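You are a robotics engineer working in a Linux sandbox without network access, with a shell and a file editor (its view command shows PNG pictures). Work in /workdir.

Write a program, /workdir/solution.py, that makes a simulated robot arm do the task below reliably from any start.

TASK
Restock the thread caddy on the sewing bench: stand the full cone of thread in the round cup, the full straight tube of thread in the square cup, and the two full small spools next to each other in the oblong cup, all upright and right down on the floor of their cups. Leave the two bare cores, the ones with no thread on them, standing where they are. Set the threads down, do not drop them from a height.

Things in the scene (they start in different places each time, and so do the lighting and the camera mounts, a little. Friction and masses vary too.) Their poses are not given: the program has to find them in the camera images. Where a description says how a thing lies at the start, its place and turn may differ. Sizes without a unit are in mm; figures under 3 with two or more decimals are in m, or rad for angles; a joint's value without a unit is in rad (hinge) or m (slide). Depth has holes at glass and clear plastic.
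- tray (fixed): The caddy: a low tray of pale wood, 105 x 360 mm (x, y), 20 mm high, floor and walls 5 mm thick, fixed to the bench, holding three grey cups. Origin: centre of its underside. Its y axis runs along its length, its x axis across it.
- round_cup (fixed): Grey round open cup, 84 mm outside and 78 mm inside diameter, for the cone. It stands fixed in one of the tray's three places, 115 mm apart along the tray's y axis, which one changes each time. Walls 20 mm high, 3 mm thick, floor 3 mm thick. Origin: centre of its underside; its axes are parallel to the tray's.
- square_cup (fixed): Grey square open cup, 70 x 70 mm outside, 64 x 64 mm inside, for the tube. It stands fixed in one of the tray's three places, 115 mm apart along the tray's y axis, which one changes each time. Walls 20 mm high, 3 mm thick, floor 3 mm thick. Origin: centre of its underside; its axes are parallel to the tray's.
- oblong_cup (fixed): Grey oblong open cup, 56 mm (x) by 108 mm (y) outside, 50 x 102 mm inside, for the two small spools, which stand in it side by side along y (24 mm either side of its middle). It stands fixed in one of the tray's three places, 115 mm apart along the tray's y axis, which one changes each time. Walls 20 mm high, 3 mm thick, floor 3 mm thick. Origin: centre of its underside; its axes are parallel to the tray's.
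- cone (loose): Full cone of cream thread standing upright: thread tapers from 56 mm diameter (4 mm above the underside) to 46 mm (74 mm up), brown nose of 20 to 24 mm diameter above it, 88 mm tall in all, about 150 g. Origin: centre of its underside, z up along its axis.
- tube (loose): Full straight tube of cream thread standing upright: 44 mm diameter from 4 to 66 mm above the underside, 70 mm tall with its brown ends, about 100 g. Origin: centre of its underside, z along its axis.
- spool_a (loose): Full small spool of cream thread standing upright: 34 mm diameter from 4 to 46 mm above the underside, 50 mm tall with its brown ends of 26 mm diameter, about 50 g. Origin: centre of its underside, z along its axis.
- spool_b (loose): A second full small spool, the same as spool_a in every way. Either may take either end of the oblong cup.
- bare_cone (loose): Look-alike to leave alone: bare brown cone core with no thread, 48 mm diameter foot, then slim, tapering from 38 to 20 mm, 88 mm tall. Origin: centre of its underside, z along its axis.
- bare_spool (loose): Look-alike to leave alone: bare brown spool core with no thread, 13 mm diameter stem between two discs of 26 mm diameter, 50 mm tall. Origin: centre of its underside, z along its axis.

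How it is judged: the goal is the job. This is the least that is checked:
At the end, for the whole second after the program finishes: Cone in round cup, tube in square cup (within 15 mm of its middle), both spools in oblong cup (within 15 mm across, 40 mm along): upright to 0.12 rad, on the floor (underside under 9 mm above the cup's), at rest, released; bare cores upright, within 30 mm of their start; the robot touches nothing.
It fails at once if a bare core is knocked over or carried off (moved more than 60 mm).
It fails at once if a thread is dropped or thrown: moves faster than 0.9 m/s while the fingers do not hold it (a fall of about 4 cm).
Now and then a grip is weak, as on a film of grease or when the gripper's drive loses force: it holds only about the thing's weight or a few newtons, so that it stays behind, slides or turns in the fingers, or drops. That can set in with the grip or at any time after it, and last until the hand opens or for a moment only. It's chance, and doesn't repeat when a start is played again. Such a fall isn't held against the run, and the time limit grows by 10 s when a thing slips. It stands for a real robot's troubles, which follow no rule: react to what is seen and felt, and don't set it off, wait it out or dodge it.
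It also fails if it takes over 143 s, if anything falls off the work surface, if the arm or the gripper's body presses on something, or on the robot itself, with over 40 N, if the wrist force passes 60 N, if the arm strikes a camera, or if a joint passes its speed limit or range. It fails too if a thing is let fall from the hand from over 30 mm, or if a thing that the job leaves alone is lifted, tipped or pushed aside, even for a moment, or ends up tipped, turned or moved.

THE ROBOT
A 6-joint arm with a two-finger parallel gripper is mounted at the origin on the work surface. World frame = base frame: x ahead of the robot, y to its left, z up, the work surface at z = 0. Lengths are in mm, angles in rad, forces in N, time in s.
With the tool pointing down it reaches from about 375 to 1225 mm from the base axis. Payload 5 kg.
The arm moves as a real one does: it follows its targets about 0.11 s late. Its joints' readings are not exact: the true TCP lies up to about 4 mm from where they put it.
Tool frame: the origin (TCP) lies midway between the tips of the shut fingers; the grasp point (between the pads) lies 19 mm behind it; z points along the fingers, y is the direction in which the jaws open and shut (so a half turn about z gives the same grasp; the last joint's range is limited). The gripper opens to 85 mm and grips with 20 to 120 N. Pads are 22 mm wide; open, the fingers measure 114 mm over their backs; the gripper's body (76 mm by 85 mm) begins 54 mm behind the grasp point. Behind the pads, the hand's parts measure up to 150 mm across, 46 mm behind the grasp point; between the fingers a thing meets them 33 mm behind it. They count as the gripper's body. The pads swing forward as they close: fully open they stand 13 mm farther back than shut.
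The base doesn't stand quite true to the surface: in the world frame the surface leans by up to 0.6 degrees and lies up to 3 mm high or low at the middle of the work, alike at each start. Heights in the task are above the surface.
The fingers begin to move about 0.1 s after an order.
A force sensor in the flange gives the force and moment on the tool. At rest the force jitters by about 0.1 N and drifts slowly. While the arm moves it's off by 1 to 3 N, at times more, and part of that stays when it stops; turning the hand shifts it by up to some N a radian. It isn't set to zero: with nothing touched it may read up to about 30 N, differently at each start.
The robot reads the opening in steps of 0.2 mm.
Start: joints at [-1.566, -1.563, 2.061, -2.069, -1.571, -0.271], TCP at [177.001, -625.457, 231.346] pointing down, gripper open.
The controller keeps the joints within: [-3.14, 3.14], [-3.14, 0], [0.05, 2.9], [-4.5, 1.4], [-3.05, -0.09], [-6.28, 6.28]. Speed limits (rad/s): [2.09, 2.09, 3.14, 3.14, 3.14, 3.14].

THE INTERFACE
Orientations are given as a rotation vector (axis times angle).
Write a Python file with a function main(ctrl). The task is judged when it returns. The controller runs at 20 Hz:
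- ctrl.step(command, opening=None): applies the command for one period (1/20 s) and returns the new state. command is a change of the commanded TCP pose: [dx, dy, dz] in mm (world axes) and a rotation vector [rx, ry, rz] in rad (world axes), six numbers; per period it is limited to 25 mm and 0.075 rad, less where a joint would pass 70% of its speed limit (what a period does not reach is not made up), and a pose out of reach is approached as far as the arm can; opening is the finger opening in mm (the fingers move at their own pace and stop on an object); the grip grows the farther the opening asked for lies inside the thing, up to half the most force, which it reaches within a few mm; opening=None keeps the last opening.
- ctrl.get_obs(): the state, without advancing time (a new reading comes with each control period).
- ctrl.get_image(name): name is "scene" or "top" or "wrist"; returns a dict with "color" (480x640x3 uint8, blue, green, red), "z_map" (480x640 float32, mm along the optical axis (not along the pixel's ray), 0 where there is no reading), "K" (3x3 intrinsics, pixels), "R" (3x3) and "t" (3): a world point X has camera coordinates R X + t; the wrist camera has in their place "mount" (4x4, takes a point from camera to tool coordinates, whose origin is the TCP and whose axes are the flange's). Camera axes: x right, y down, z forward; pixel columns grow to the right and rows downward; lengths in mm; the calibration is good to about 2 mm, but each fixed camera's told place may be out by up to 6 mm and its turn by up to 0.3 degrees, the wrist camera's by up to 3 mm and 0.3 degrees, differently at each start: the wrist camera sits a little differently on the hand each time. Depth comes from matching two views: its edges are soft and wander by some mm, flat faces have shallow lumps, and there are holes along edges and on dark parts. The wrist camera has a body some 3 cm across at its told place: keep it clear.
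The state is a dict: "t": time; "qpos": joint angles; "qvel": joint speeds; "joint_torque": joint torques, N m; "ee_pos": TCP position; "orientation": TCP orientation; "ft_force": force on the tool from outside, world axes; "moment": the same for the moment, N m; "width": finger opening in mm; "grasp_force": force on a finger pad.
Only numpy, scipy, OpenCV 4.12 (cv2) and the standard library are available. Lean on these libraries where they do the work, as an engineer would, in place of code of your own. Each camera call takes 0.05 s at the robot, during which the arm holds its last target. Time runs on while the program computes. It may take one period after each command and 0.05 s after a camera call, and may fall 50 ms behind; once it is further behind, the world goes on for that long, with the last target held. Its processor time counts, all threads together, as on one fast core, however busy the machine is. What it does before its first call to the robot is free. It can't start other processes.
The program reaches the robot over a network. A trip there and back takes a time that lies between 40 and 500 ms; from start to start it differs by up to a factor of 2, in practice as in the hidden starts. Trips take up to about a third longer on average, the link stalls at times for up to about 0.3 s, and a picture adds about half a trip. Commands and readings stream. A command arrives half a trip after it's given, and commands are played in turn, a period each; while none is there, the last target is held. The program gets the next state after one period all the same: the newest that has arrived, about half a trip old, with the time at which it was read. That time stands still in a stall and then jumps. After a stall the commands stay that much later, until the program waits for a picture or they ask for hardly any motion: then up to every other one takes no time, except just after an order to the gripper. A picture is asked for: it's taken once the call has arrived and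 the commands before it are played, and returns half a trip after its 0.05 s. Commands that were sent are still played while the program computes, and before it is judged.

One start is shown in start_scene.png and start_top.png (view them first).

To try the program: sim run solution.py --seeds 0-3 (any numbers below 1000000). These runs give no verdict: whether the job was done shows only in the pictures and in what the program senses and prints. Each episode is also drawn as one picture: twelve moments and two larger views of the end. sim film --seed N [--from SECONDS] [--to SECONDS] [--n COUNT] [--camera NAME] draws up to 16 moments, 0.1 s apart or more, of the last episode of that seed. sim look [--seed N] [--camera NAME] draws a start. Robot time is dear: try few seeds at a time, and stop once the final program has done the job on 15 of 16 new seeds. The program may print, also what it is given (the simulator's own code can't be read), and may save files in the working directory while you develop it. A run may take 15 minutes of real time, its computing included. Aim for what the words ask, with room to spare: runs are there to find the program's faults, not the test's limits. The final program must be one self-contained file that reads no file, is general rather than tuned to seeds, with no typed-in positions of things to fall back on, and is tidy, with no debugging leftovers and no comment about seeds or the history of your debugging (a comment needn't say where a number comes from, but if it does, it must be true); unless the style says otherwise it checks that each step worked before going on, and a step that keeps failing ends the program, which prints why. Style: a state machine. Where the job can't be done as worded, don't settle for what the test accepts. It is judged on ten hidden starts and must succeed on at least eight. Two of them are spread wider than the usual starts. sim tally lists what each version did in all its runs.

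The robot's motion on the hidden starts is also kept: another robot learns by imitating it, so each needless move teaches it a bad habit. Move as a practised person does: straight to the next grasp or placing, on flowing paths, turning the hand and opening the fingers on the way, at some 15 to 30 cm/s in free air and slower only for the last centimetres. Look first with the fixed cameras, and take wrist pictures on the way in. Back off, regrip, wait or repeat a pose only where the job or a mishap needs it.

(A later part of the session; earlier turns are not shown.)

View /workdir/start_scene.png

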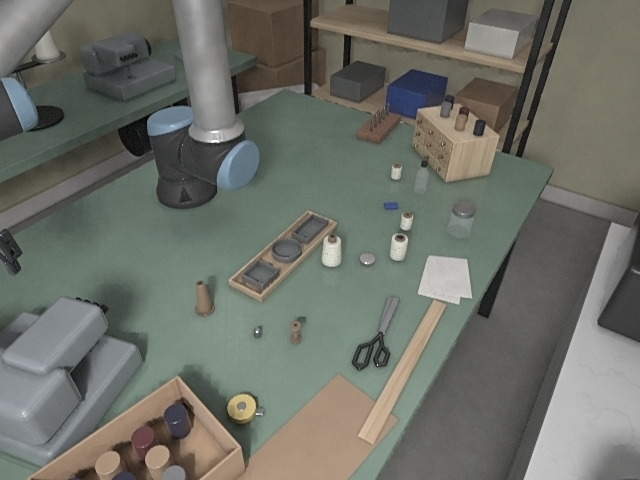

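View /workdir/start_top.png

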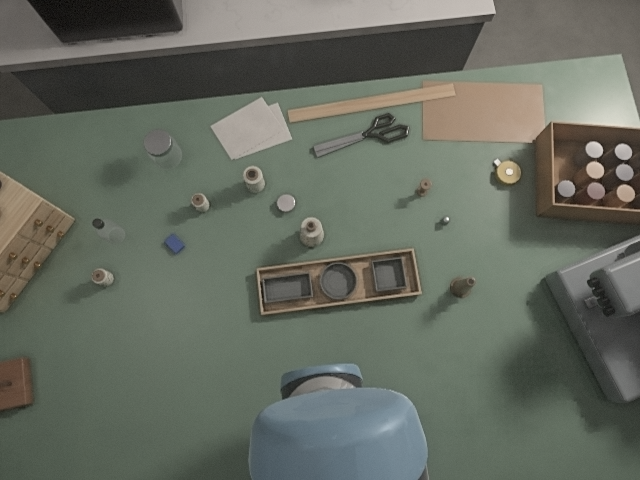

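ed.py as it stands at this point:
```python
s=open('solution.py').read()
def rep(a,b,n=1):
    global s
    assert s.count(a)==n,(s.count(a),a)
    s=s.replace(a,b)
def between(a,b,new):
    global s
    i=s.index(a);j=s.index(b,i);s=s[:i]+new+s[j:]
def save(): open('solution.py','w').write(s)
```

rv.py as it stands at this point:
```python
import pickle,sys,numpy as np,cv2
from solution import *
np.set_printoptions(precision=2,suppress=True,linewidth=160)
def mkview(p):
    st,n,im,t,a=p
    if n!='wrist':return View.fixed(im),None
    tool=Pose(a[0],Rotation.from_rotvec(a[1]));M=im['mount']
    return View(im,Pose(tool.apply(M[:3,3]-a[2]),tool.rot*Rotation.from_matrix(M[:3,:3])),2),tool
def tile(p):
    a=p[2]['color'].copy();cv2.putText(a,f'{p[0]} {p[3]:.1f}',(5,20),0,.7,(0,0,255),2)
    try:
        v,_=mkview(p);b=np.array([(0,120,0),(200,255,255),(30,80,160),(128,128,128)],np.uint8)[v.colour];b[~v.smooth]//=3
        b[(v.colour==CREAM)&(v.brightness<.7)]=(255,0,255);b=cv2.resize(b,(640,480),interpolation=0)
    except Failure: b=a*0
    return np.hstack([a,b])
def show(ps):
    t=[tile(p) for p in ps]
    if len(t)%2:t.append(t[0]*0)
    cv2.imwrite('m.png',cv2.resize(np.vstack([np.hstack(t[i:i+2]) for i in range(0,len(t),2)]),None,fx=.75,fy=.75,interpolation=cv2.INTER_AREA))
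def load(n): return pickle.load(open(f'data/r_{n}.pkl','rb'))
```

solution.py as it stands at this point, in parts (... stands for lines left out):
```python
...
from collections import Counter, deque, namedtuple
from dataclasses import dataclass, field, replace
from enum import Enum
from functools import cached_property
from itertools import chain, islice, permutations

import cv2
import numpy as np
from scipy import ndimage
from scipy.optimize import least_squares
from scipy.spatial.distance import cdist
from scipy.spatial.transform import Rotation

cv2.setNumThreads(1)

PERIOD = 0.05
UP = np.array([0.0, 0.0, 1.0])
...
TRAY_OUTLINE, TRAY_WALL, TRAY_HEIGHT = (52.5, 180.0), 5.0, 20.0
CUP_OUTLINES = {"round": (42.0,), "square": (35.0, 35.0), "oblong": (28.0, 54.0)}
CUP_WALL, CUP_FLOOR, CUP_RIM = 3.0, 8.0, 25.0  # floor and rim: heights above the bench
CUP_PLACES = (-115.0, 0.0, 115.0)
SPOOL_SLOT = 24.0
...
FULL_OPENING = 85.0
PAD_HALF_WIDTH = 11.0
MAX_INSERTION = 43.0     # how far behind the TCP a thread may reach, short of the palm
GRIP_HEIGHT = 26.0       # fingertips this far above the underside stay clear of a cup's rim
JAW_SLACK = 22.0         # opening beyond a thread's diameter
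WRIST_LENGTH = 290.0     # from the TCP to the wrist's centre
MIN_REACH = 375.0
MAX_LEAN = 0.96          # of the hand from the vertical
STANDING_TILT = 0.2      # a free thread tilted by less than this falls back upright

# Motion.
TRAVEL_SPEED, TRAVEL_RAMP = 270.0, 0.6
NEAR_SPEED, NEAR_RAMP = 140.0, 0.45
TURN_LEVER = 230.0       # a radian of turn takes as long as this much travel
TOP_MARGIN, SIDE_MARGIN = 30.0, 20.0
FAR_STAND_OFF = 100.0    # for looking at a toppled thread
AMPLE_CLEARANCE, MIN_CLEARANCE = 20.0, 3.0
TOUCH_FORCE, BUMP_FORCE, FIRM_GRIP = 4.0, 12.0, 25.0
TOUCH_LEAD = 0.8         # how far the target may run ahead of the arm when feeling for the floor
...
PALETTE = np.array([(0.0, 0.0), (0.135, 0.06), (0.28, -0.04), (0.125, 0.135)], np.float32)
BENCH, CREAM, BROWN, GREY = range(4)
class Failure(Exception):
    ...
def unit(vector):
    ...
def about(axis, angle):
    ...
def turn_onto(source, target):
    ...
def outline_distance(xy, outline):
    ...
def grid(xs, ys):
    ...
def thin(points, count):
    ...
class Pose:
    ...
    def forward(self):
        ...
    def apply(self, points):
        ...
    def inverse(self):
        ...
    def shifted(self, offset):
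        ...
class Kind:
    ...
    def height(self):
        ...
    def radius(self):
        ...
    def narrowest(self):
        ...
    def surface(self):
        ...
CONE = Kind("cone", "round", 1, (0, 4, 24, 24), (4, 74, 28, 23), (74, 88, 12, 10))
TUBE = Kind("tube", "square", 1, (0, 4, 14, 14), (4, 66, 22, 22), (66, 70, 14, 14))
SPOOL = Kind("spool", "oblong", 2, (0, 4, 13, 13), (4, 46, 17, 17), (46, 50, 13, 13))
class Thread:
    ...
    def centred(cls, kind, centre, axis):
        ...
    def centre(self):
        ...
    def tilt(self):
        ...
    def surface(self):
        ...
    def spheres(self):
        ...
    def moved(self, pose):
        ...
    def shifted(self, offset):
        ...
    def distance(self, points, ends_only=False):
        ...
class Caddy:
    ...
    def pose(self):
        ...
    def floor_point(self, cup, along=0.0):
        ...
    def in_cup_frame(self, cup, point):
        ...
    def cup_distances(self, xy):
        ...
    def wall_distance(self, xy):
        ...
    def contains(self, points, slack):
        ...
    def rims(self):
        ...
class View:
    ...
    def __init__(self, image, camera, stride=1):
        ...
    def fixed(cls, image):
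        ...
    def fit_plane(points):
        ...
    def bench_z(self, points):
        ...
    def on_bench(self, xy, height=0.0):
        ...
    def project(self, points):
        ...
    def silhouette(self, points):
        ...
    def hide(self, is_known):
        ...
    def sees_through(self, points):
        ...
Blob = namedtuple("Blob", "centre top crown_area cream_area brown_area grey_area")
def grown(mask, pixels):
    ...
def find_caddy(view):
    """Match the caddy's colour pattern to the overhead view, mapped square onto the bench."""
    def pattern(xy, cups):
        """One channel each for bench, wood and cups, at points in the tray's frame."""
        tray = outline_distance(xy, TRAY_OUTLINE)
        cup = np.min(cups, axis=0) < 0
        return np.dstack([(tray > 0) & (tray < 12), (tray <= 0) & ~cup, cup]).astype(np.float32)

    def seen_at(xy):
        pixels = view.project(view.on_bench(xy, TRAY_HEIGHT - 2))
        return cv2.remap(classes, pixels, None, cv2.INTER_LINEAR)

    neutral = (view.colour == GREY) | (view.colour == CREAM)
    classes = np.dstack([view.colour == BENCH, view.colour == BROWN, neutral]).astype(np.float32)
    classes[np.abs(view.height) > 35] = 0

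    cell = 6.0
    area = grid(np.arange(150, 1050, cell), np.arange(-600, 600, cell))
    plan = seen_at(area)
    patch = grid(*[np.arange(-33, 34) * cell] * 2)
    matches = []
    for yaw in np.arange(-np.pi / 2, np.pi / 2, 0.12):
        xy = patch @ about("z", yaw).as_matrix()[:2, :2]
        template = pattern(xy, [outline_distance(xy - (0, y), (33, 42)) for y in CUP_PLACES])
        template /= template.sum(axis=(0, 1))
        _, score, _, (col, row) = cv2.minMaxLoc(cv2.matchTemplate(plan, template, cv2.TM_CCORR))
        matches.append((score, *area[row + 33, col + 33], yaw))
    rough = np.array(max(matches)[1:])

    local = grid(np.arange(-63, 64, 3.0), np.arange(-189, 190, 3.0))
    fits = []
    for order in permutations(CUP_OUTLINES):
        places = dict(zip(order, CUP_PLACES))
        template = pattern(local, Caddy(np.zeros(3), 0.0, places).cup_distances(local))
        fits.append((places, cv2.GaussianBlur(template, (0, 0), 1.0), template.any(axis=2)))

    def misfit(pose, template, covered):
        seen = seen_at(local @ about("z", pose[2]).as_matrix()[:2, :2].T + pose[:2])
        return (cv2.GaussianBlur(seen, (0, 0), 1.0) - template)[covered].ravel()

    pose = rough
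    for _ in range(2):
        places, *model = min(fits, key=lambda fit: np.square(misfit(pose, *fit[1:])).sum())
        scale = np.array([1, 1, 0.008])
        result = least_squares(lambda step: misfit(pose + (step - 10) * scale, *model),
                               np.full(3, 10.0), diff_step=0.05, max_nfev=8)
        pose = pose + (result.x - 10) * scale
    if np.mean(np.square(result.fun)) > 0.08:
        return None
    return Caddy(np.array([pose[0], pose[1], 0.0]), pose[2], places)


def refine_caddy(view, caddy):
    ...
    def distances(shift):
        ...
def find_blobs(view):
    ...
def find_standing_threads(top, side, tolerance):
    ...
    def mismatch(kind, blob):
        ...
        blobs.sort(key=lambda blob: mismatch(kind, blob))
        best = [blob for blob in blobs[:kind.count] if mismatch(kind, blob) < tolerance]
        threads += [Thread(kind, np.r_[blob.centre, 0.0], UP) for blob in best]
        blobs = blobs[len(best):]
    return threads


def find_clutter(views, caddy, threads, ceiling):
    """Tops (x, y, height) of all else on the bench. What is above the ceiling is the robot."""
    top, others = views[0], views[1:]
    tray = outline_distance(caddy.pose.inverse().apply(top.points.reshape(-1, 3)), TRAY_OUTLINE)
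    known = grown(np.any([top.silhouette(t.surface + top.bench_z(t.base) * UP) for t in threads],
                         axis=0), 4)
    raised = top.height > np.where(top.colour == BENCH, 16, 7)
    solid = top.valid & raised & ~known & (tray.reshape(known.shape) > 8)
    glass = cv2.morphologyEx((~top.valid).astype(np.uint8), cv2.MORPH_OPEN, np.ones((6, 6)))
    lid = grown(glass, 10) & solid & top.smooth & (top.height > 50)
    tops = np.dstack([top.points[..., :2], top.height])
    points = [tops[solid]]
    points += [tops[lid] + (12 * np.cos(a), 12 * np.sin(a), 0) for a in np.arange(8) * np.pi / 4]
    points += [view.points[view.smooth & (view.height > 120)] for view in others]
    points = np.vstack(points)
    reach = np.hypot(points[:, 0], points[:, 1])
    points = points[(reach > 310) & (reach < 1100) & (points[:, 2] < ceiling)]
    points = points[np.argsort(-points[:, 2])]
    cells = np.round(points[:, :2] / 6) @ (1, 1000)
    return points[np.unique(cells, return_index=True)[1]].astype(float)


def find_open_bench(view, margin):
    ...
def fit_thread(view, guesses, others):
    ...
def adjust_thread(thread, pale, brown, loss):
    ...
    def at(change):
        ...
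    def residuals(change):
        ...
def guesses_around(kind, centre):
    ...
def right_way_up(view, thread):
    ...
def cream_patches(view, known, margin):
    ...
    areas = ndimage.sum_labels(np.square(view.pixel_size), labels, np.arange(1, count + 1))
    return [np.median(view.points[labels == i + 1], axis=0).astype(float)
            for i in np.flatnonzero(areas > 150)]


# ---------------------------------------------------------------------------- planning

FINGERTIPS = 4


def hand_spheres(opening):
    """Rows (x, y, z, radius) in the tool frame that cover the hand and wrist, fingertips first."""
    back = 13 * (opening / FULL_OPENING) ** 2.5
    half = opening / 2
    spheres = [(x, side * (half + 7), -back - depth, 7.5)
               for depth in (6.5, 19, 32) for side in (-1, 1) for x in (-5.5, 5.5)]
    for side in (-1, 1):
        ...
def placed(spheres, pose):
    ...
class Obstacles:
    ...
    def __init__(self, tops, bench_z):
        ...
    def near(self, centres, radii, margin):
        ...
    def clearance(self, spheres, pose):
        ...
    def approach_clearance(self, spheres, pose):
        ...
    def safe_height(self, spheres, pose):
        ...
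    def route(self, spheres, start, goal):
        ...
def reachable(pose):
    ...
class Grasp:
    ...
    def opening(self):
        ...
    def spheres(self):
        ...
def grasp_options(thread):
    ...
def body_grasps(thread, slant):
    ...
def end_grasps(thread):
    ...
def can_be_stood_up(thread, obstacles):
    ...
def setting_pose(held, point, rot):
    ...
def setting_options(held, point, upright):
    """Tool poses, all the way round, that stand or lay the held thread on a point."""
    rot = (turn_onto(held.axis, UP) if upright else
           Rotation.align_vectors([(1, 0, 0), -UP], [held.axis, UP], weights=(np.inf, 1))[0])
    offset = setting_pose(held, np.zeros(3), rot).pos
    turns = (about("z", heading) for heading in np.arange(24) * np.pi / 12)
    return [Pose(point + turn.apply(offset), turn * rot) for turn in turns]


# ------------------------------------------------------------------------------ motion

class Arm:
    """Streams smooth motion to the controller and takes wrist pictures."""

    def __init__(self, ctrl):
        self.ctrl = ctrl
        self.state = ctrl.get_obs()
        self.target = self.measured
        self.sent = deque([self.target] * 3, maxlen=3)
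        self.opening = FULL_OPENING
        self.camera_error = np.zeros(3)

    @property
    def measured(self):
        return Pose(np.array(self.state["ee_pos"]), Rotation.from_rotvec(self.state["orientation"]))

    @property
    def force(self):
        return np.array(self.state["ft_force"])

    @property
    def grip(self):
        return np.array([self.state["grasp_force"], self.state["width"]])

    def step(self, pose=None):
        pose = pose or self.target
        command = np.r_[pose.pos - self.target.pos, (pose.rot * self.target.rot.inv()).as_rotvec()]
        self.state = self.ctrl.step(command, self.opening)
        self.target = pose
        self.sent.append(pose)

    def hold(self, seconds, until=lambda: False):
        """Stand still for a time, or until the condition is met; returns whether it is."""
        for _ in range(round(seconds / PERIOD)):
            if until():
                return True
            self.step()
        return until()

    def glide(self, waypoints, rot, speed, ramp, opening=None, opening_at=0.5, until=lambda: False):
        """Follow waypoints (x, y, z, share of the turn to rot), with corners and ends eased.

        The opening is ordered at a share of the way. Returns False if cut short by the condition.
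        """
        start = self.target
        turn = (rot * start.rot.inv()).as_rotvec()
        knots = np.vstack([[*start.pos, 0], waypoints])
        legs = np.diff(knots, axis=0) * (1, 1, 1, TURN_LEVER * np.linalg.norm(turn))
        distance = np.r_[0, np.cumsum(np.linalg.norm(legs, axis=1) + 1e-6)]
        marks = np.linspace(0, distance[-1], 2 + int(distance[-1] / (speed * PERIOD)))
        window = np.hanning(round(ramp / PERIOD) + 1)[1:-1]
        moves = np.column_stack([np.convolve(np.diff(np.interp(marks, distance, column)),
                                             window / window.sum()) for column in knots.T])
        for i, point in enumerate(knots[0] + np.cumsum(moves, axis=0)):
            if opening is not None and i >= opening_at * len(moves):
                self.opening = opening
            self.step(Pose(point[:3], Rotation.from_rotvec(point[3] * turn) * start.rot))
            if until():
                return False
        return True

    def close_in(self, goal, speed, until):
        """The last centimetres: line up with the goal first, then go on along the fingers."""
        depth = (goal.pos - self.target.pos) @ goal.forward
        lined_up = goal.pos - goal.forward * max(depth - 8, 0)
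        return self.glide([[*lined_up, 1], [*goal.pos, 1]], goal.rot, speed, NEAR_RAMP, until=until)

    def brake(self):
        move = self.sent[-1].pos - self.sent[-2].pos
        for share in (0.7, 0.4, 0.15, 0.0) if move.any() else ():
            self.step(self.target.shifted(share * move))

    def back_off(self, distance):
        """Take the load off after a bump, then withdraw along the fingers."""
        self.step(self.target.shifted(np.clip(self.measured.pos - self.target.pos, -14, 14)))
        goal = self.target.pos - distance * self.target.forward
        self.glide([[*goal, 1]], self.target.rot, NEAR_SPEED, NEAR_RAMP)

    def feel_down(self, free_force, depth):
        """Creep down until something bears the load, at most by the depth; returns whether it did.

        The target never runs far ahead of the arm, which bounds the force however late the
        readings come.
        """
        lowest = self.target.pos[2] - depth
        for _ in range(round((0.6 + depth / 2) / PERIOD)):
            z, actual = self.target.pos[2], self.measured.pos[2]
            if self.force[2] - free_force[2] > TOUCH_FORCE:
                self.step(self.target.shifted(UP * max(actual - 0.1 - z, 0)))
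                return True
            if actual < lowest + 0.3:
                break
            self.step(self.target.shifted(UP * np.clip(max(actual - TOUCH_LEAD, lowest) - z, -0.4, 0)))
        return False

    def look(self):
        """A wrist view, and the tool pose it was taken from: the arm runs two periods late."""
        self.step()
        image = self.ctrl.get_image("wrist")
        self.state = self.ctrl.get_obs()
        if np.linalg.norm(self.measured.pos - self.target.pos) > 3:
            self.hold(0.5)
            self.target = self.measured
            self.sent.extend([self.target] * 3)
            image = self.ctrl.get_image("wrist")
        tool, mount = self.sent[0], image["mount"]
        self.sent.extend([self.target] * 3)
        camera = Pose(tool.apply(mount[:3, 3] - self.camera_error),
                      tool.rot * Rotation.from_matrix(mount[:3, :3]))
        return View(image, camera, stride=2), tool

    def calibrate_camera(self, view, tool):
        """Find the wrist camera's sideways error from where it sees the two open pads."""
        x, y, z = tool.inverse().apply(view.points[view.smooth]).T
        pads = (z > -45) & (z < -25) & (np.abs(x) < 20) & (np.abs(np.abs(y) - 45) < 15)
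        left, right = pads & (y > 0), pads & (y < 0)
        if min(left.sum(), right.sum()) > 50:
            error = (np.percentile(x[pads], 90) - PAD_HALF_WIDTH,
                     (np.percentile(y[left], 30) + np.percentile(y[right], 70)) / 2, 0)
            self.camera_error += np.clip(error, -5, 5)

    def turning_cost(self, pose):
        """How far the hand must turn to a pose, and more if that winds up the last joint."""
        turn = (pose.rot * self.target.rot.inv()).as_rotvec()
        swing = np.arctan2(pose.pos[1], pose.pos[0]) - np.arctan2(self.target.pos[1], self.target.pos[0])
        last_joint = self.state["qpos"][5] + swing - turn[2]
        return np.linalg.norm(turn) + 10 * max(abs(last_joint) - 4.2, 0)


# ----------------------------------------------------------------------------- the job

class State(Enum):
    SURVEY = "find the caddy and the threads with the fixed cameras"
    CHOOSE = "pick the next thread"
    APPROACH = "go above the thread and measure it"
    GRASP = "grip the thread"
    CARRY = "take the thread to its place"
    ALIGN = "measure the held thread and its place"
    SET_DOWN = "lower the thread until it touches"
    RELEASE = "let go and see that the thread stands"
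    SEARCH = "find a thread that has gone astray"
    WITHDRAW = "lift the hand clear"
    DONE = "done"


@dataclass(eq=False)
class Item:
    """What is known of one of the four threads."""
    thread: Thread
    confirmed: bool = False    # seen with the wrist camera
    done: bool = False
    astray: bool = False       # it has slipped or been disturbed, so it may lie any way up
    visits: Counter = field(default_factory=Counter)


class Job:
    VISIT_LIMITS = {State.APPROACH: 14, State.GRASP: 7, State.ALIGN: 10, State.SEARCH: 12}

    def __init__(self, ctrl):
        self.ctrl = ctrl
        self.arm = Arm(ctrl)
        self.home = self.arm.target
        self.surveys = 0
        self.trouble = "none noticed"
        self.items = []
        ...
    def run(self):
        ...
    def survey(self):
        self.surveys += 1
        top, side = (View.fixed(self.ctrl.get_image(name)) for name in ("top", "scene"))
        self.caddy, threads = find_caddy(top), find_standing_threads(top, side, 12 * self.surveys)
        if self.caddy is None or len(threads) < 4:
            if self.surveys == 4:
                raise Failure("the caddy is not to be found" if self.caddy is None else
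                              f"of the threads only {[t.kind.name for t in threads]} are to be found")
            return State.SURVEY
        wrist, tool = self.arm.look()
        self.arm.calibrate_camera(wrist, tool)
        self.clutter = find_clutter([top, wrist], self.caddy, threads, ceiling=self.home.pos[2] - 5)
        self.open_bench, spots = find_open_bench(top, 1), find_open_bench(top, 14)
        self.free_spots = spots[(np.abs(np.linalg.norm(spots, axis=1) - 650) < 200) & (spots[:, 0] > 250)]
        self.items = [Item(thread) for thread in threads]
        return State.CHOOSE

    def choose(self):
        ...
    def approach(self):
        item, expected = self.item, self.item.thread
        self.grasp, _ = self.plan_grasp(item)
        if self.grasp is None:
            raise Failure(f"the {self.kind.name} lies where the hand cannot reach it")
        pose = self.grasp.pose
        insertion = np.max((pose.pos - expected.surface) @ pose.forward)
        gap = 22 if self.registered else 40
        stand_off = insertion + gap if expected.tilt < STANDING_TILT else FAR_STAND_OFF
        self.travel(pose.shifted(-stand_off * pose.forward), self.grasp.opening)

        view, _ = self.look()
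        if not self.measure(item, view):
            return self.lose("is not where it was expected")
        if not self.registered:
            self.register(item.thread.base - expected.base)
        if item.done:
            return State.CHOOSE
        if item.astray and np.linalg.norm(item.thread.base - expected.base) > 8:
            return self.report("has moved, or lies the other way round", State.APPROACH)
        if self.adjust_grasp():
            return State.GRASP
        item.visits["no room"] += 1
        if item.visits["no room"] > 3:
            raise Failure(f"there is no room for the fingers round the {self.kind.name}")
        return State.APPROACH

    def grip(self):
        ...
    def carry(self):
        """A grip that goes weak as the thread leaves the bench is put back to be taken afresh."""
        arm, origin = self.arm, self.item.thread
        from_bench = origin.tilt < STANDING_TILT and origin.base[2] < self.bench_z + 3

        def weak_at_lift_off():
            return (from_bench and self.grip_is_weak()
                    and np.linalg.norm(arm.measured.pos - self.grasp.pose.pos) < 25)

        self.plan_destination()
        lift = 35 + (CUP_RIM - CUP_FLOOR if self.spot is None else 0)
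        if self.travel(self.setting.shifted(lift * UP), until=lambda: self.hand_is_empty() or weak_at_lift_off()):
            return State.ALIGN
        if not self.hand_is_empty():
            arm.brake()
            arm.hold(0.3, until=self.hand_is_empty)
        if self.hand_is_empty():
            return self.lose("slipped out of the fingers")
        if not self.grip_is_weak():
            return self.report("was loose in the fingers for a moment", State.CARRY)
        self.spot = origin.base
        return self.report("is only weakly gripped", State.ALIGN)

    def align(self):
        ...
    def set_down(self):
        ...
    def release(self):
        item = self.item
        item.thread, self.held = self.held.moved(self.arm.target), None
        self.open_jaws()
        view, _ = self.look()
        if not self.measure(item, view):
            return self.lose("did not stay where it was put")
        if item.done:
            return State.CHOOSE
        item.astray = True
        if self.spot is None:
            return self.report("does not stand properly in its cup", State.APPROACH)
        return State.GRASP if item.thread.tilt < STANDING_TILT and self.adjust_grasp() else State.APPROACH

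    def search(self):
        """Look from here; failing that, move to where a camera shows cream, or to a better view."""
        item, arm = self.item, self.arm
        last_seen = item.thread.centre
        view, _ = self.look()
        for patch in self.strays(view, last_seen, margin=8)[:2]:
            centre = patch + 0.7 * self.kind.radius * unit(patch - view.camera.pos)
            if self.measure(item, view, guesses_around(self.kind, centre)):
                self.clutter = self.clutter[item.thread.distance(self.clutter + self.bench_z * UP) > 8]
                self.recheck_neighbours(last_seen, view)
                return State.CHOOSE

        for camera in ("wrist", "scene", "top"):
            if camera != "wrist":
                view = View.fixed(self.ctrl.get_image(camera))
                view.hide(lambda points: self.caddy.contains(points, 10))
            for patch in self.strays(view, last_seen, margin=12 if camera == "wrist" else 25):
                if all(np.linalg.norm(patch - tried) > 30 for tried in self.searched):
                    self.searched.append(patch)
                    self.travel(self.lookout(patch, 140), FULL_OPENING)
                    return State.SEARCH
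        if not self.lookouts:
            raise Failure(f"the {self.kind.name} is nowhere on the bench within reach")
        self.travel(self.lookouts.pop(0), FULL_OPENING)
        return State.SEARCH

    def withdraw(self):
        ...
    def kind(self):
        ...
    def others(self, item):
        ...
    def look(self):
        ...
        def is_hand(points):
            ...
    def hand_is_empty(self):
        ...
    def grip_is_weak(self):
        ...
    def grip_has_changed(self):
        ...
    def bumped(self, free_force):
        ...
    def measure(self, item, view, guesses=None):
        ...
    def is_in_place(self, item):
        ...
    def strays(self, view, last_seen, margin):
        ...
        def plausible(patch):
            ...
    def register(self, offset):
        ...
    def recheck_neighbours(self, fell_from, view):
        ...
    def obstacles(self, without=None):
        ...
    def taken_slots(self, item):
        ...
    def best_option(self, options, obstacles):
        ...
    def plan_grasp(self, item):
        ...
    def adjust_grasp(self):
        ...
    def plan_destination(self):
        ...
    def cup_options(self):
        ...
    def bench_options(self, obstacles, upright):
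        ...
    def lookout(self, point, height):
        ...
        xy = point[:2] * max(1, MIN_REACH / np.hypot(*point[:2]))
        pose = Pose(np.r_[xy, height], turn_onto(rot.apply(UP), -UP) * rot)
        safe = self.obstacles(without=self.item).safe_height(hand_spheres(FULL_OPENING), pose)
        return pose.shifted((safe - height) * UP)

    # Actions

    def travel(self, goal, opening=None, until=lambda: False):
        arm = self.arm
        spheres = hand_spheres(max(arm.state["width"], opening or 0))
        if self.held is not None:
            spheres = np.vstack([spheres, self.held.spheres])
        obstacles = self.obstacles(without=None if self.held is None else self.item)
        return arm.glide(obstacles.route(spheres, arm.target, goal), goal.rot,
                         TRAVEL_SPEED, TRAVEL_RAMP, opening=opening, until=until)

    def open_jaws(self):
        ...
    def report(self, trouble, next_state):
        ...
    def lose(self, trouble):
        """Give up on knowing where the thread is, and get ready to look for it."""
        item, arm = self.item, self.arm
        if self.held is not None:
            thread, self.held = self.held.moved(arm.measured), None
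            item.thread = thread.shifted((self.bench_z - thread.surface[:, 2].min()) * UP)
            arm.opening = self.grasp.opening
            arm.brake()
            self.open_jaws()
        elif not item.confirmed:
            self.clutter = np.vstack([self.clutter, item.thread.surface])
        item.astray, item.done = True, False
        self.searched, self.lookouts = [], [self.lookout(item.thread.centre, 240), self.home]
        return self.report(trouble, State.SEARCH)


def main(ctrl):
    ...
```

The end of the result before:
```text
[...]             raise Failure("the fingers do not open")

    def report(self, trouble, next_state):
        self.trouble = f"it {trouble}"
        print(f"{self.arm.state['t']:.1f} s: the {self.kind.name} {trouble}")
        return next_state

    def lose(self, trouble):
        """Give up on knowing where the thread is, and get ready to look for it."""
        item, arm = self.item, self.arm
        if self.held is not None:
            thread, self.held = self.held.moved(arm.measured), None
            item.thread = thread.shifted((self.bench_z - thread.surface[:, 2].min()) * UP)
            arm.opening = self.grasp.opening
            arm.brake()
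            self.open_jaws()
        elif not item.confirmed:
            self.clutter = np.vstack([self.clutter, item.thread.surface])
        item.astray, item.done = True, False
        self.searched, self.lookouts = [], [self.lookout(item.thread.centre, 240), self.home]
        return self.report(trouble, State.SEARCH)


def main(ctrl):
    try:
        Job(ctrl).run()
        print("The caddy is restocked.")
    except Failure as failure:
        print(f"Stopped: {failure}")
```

```bash
cd /workdir; python3 - <<'E'
from ed import *
rep("opening=None, opening_at=0.5, until","opening=None, until")
rep("The opening is ordered at a share of the way.","The opening is ordered half way.")
rep("i >= opening_at * len(moves)","i >= len(moves) / 2")
rep("import least_squares","import least_squares, minimize")
rep("    rough = np.array(max(matches)[1:])\n","    pose = np.array(max(matches)[1:])\n")
between("        return (cv2.GaussianBlur(seen, (0, 0), 1.0) - template)","    return Caddy(np.array([pose[0]",'''        return np.mean(np.square(cv2.GaussianBlur(seen, (0, 0), 1.0) - template)[covered])

    for _ in range(2):
        places, *model = min(fits, key=lambda fit: misfit(pose, *fit[1:]))
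        simplex = pose + np.vstack([np.zeros(3), np.diag((4, 4, 0.04))])
        result = minimize(misfit, pose, args=tuple(model), method="Nelder-Mead",
                          options={"initial_simplex": simplex, "xatol": 0.3})
        pose = result.x
    if result.fun > 0.08:
        return None
''')
rep('''def find_clutter(views, caddy, threads, ceiling):
    """Tops (x, y, height) of all else on the bench. What is above the ceiling is the robot."""
    top, others = views[0], views[1:]
''','''def find_clutter(top, wrist, caddy, threads, ceiling):
    """Tops (x, y, height) of all else on the bench. What is above the ceiling is the robot.

    Glass gives no depth, so the lid next to such a hole is widened to cover the vessel.
    """
''')
rep("    points += [view.points[view.smooth & (view.height > 120)] for view in others]\n","    points += [wrist.points[wrist.smooth & (wrist.height > 120)]]\n")
rep("find_clutter([top, wrist],","find_clutter(top, wrist,")
rep('''        if self.travel(self.setting.shifted(lift * UP), until=lambda: self.hand_is_empty() or weak_at_lift_off()):
''','''        hover = self.setting.shifted(lift * UP)
        if self.travel(hover, until=lambda: self.hand_is_empty() or weak_at_lift_off()):
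''')
rep('''"""A grip that goes weak as the thread leaves the bench is put back to be taken afresh."""''','''"""If the grip goes weak as the thread leaves the bench, put it back to take it afresh."""''')
rep("State.GRASP: 7, State.ALIGN: 10","State.GRASP: 9, State.ALIGN: 14")
rep('''FINGERTIPS = 4


def hand''','''def hand''')
rep('''STANDING_TILT = 0.2 ''','''FINGERTIPS = 4           # how many of the hand's spheres are fingertips
STANDING_TILT = 0.2 ''')
rep('''    visits: Counter = field(default_factory=Counter)
''','''    visits: Counter = field(default_factory=Counter)
    cramped_looks: int = 0     # looks at it after which no grasp had room
''')
rep('item.visits["no room"]','item.cramped_looks',2)
rep('''        item, arm = self.item, self.arm
        last_seen''','''        item = self.item
        last_seen''')
rep('''class Job:
''','''class Job:
    """The state machine. Each state's method does its step, checks it and returns the next state."""

''')
import ed;ed.save()
E
cat > t4.py <<'E'
from rv import *
import glob,time,solution as S
from scipy.optimize import minimize as mz
last=[]
def spy(*a,**k): r=mz(*a,**k);last.append(r.fun);return r
S.minimize=spy
D=[]
for f in sorted(glob.glob('data/r_*.pkl')):
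    try: log,pics=pickle.load(open(f,'rb'))
    except Exception: continue
    top,sc=View.fixed(pics[0][2]),View.fixed(pics[1][2]);t0=time.process_time();c=find_caddy(top);dt=time.process_time()-t0
    tol=next(t for t in range(1,50) if len(find_standing_threads(top,sc,t))==4)
    T=np.array([l[3]['t'] for l in log]);d=[]
    for p in pics:
        if p[0]=='release':
            v,tool=mkview(p);w=log[min(np.searchsorted(T,p[3]),len(T)-1)][3]['width']
            if tool.forward[2]>-.98 or w>70:continue
            k=TUBE if w>60 else SPOOL;v.hide(lambda P:(lambda y,z:(z<-65)|((z<4)&(abs(y)>w/2-1.5)))(*tool.inverse().apply(P).T[1:]))
            r=fit_thread(v,[Thread(k,tool.pos-26*UP,UP)],[])
            if r is None or r.tilt>.2:continue
            an=np.arange(12)*np.pi/6;rim=np.c_[np.cos(an),np.sin(an),0*an];m=r.base+r.axis*k.height
            face=v.silhouette(m+rim*.9*k.head[3]);hub=v.silhouette(m+rim*.45*k.head[3]);tone=np.log(v.brightness)+2*v.redness
            d.append(np.percentile(tone[hub],15)-np.median(tone[face&(v.colour==BROWN)]))
    print(f,c.origin,round(c.yaw,2),'misfit %.3f %.2fs'%(last[-1],dt),'tol',tol,'bore',np.array(d))
E
OMP_NUM_THREADS=1 python3 t4.py; python3 -m pyflakes solution.py 2>&1 | head
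```

```text
data/r_18738.pkl [593.01 -64.88   0.  ] -0.1 misfit 0.022 0.20s tol 1 bore [-0.82 -0.64 -0.65 -0.85 -0.63]
data/r_23992.pkl [580.15  -2.78   0.  ] 0.18 misfit 0.029 0.20s tol 1 bore [-0.69 -0.74]
data/r_29257.pkl [463.79 -38.28   0.  ] -0.13 misfit 0.024 0.20s tol 1 bore [-0.8]
data/r_33385.pkl [519.08  24.73   0.  ] -0.09 misfit 0.018 0.15s tol 1 bore [-1.11]
data/r_33623.pkl [510.38  -3.77   0.  ] 0.11 misfit 0.023 0.21s tol 1 bore []
data/r_36769.pkl [428.99  28.13   0.  ] 0.11 misfit 0.016 0.19s tol 1 bore []
data/r_37815.pkl [483.36  12.84   0.  ] -0.11 misfit 0.020 0.19s tol 1 bore [-0.91 -1.16 -0.88]
data/r_52762.pkl [465.7   91.47   0.  ] -0.17 misfit 0.023 0.19s tol 1 bore [-0.92 -0.89]
data/r_67312.pkl [482.93  50.63   0.  ] -0.17 misfit 0.024 0.20s tol 3 bore [-0.73 -0.8  -0.72]
data/r_72544.pkl [563.77  -2.61   0.  ] 0.04 misfit 0.026 0.21s tol 1 bore [-0.87 -0.89 -0.86]
data/r_79964.pkl [418.45  48.29   0.  ] -0.05 misfit 0.028 0.25s tol 1 bore [-0.9  -0.84 -0.92]
data/r_84829.pkl [455.28   4.74   0.  ] -0.2 misfit 0.022 0.25s tol 1 bore [-0.95 -0.83 -0.78]
data/r_93138.pkl [430.16 -45.13   0.  ] -0.19 misfit 0.017 0.21s tol 1 bore [-1.01 -0.87]
data/r_i3.pkl [563.77  -2.61   0.  ] 0.04 misfit 0.026 0.21s tol 1 bore [-0.87 -0.89 -0.86]
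```

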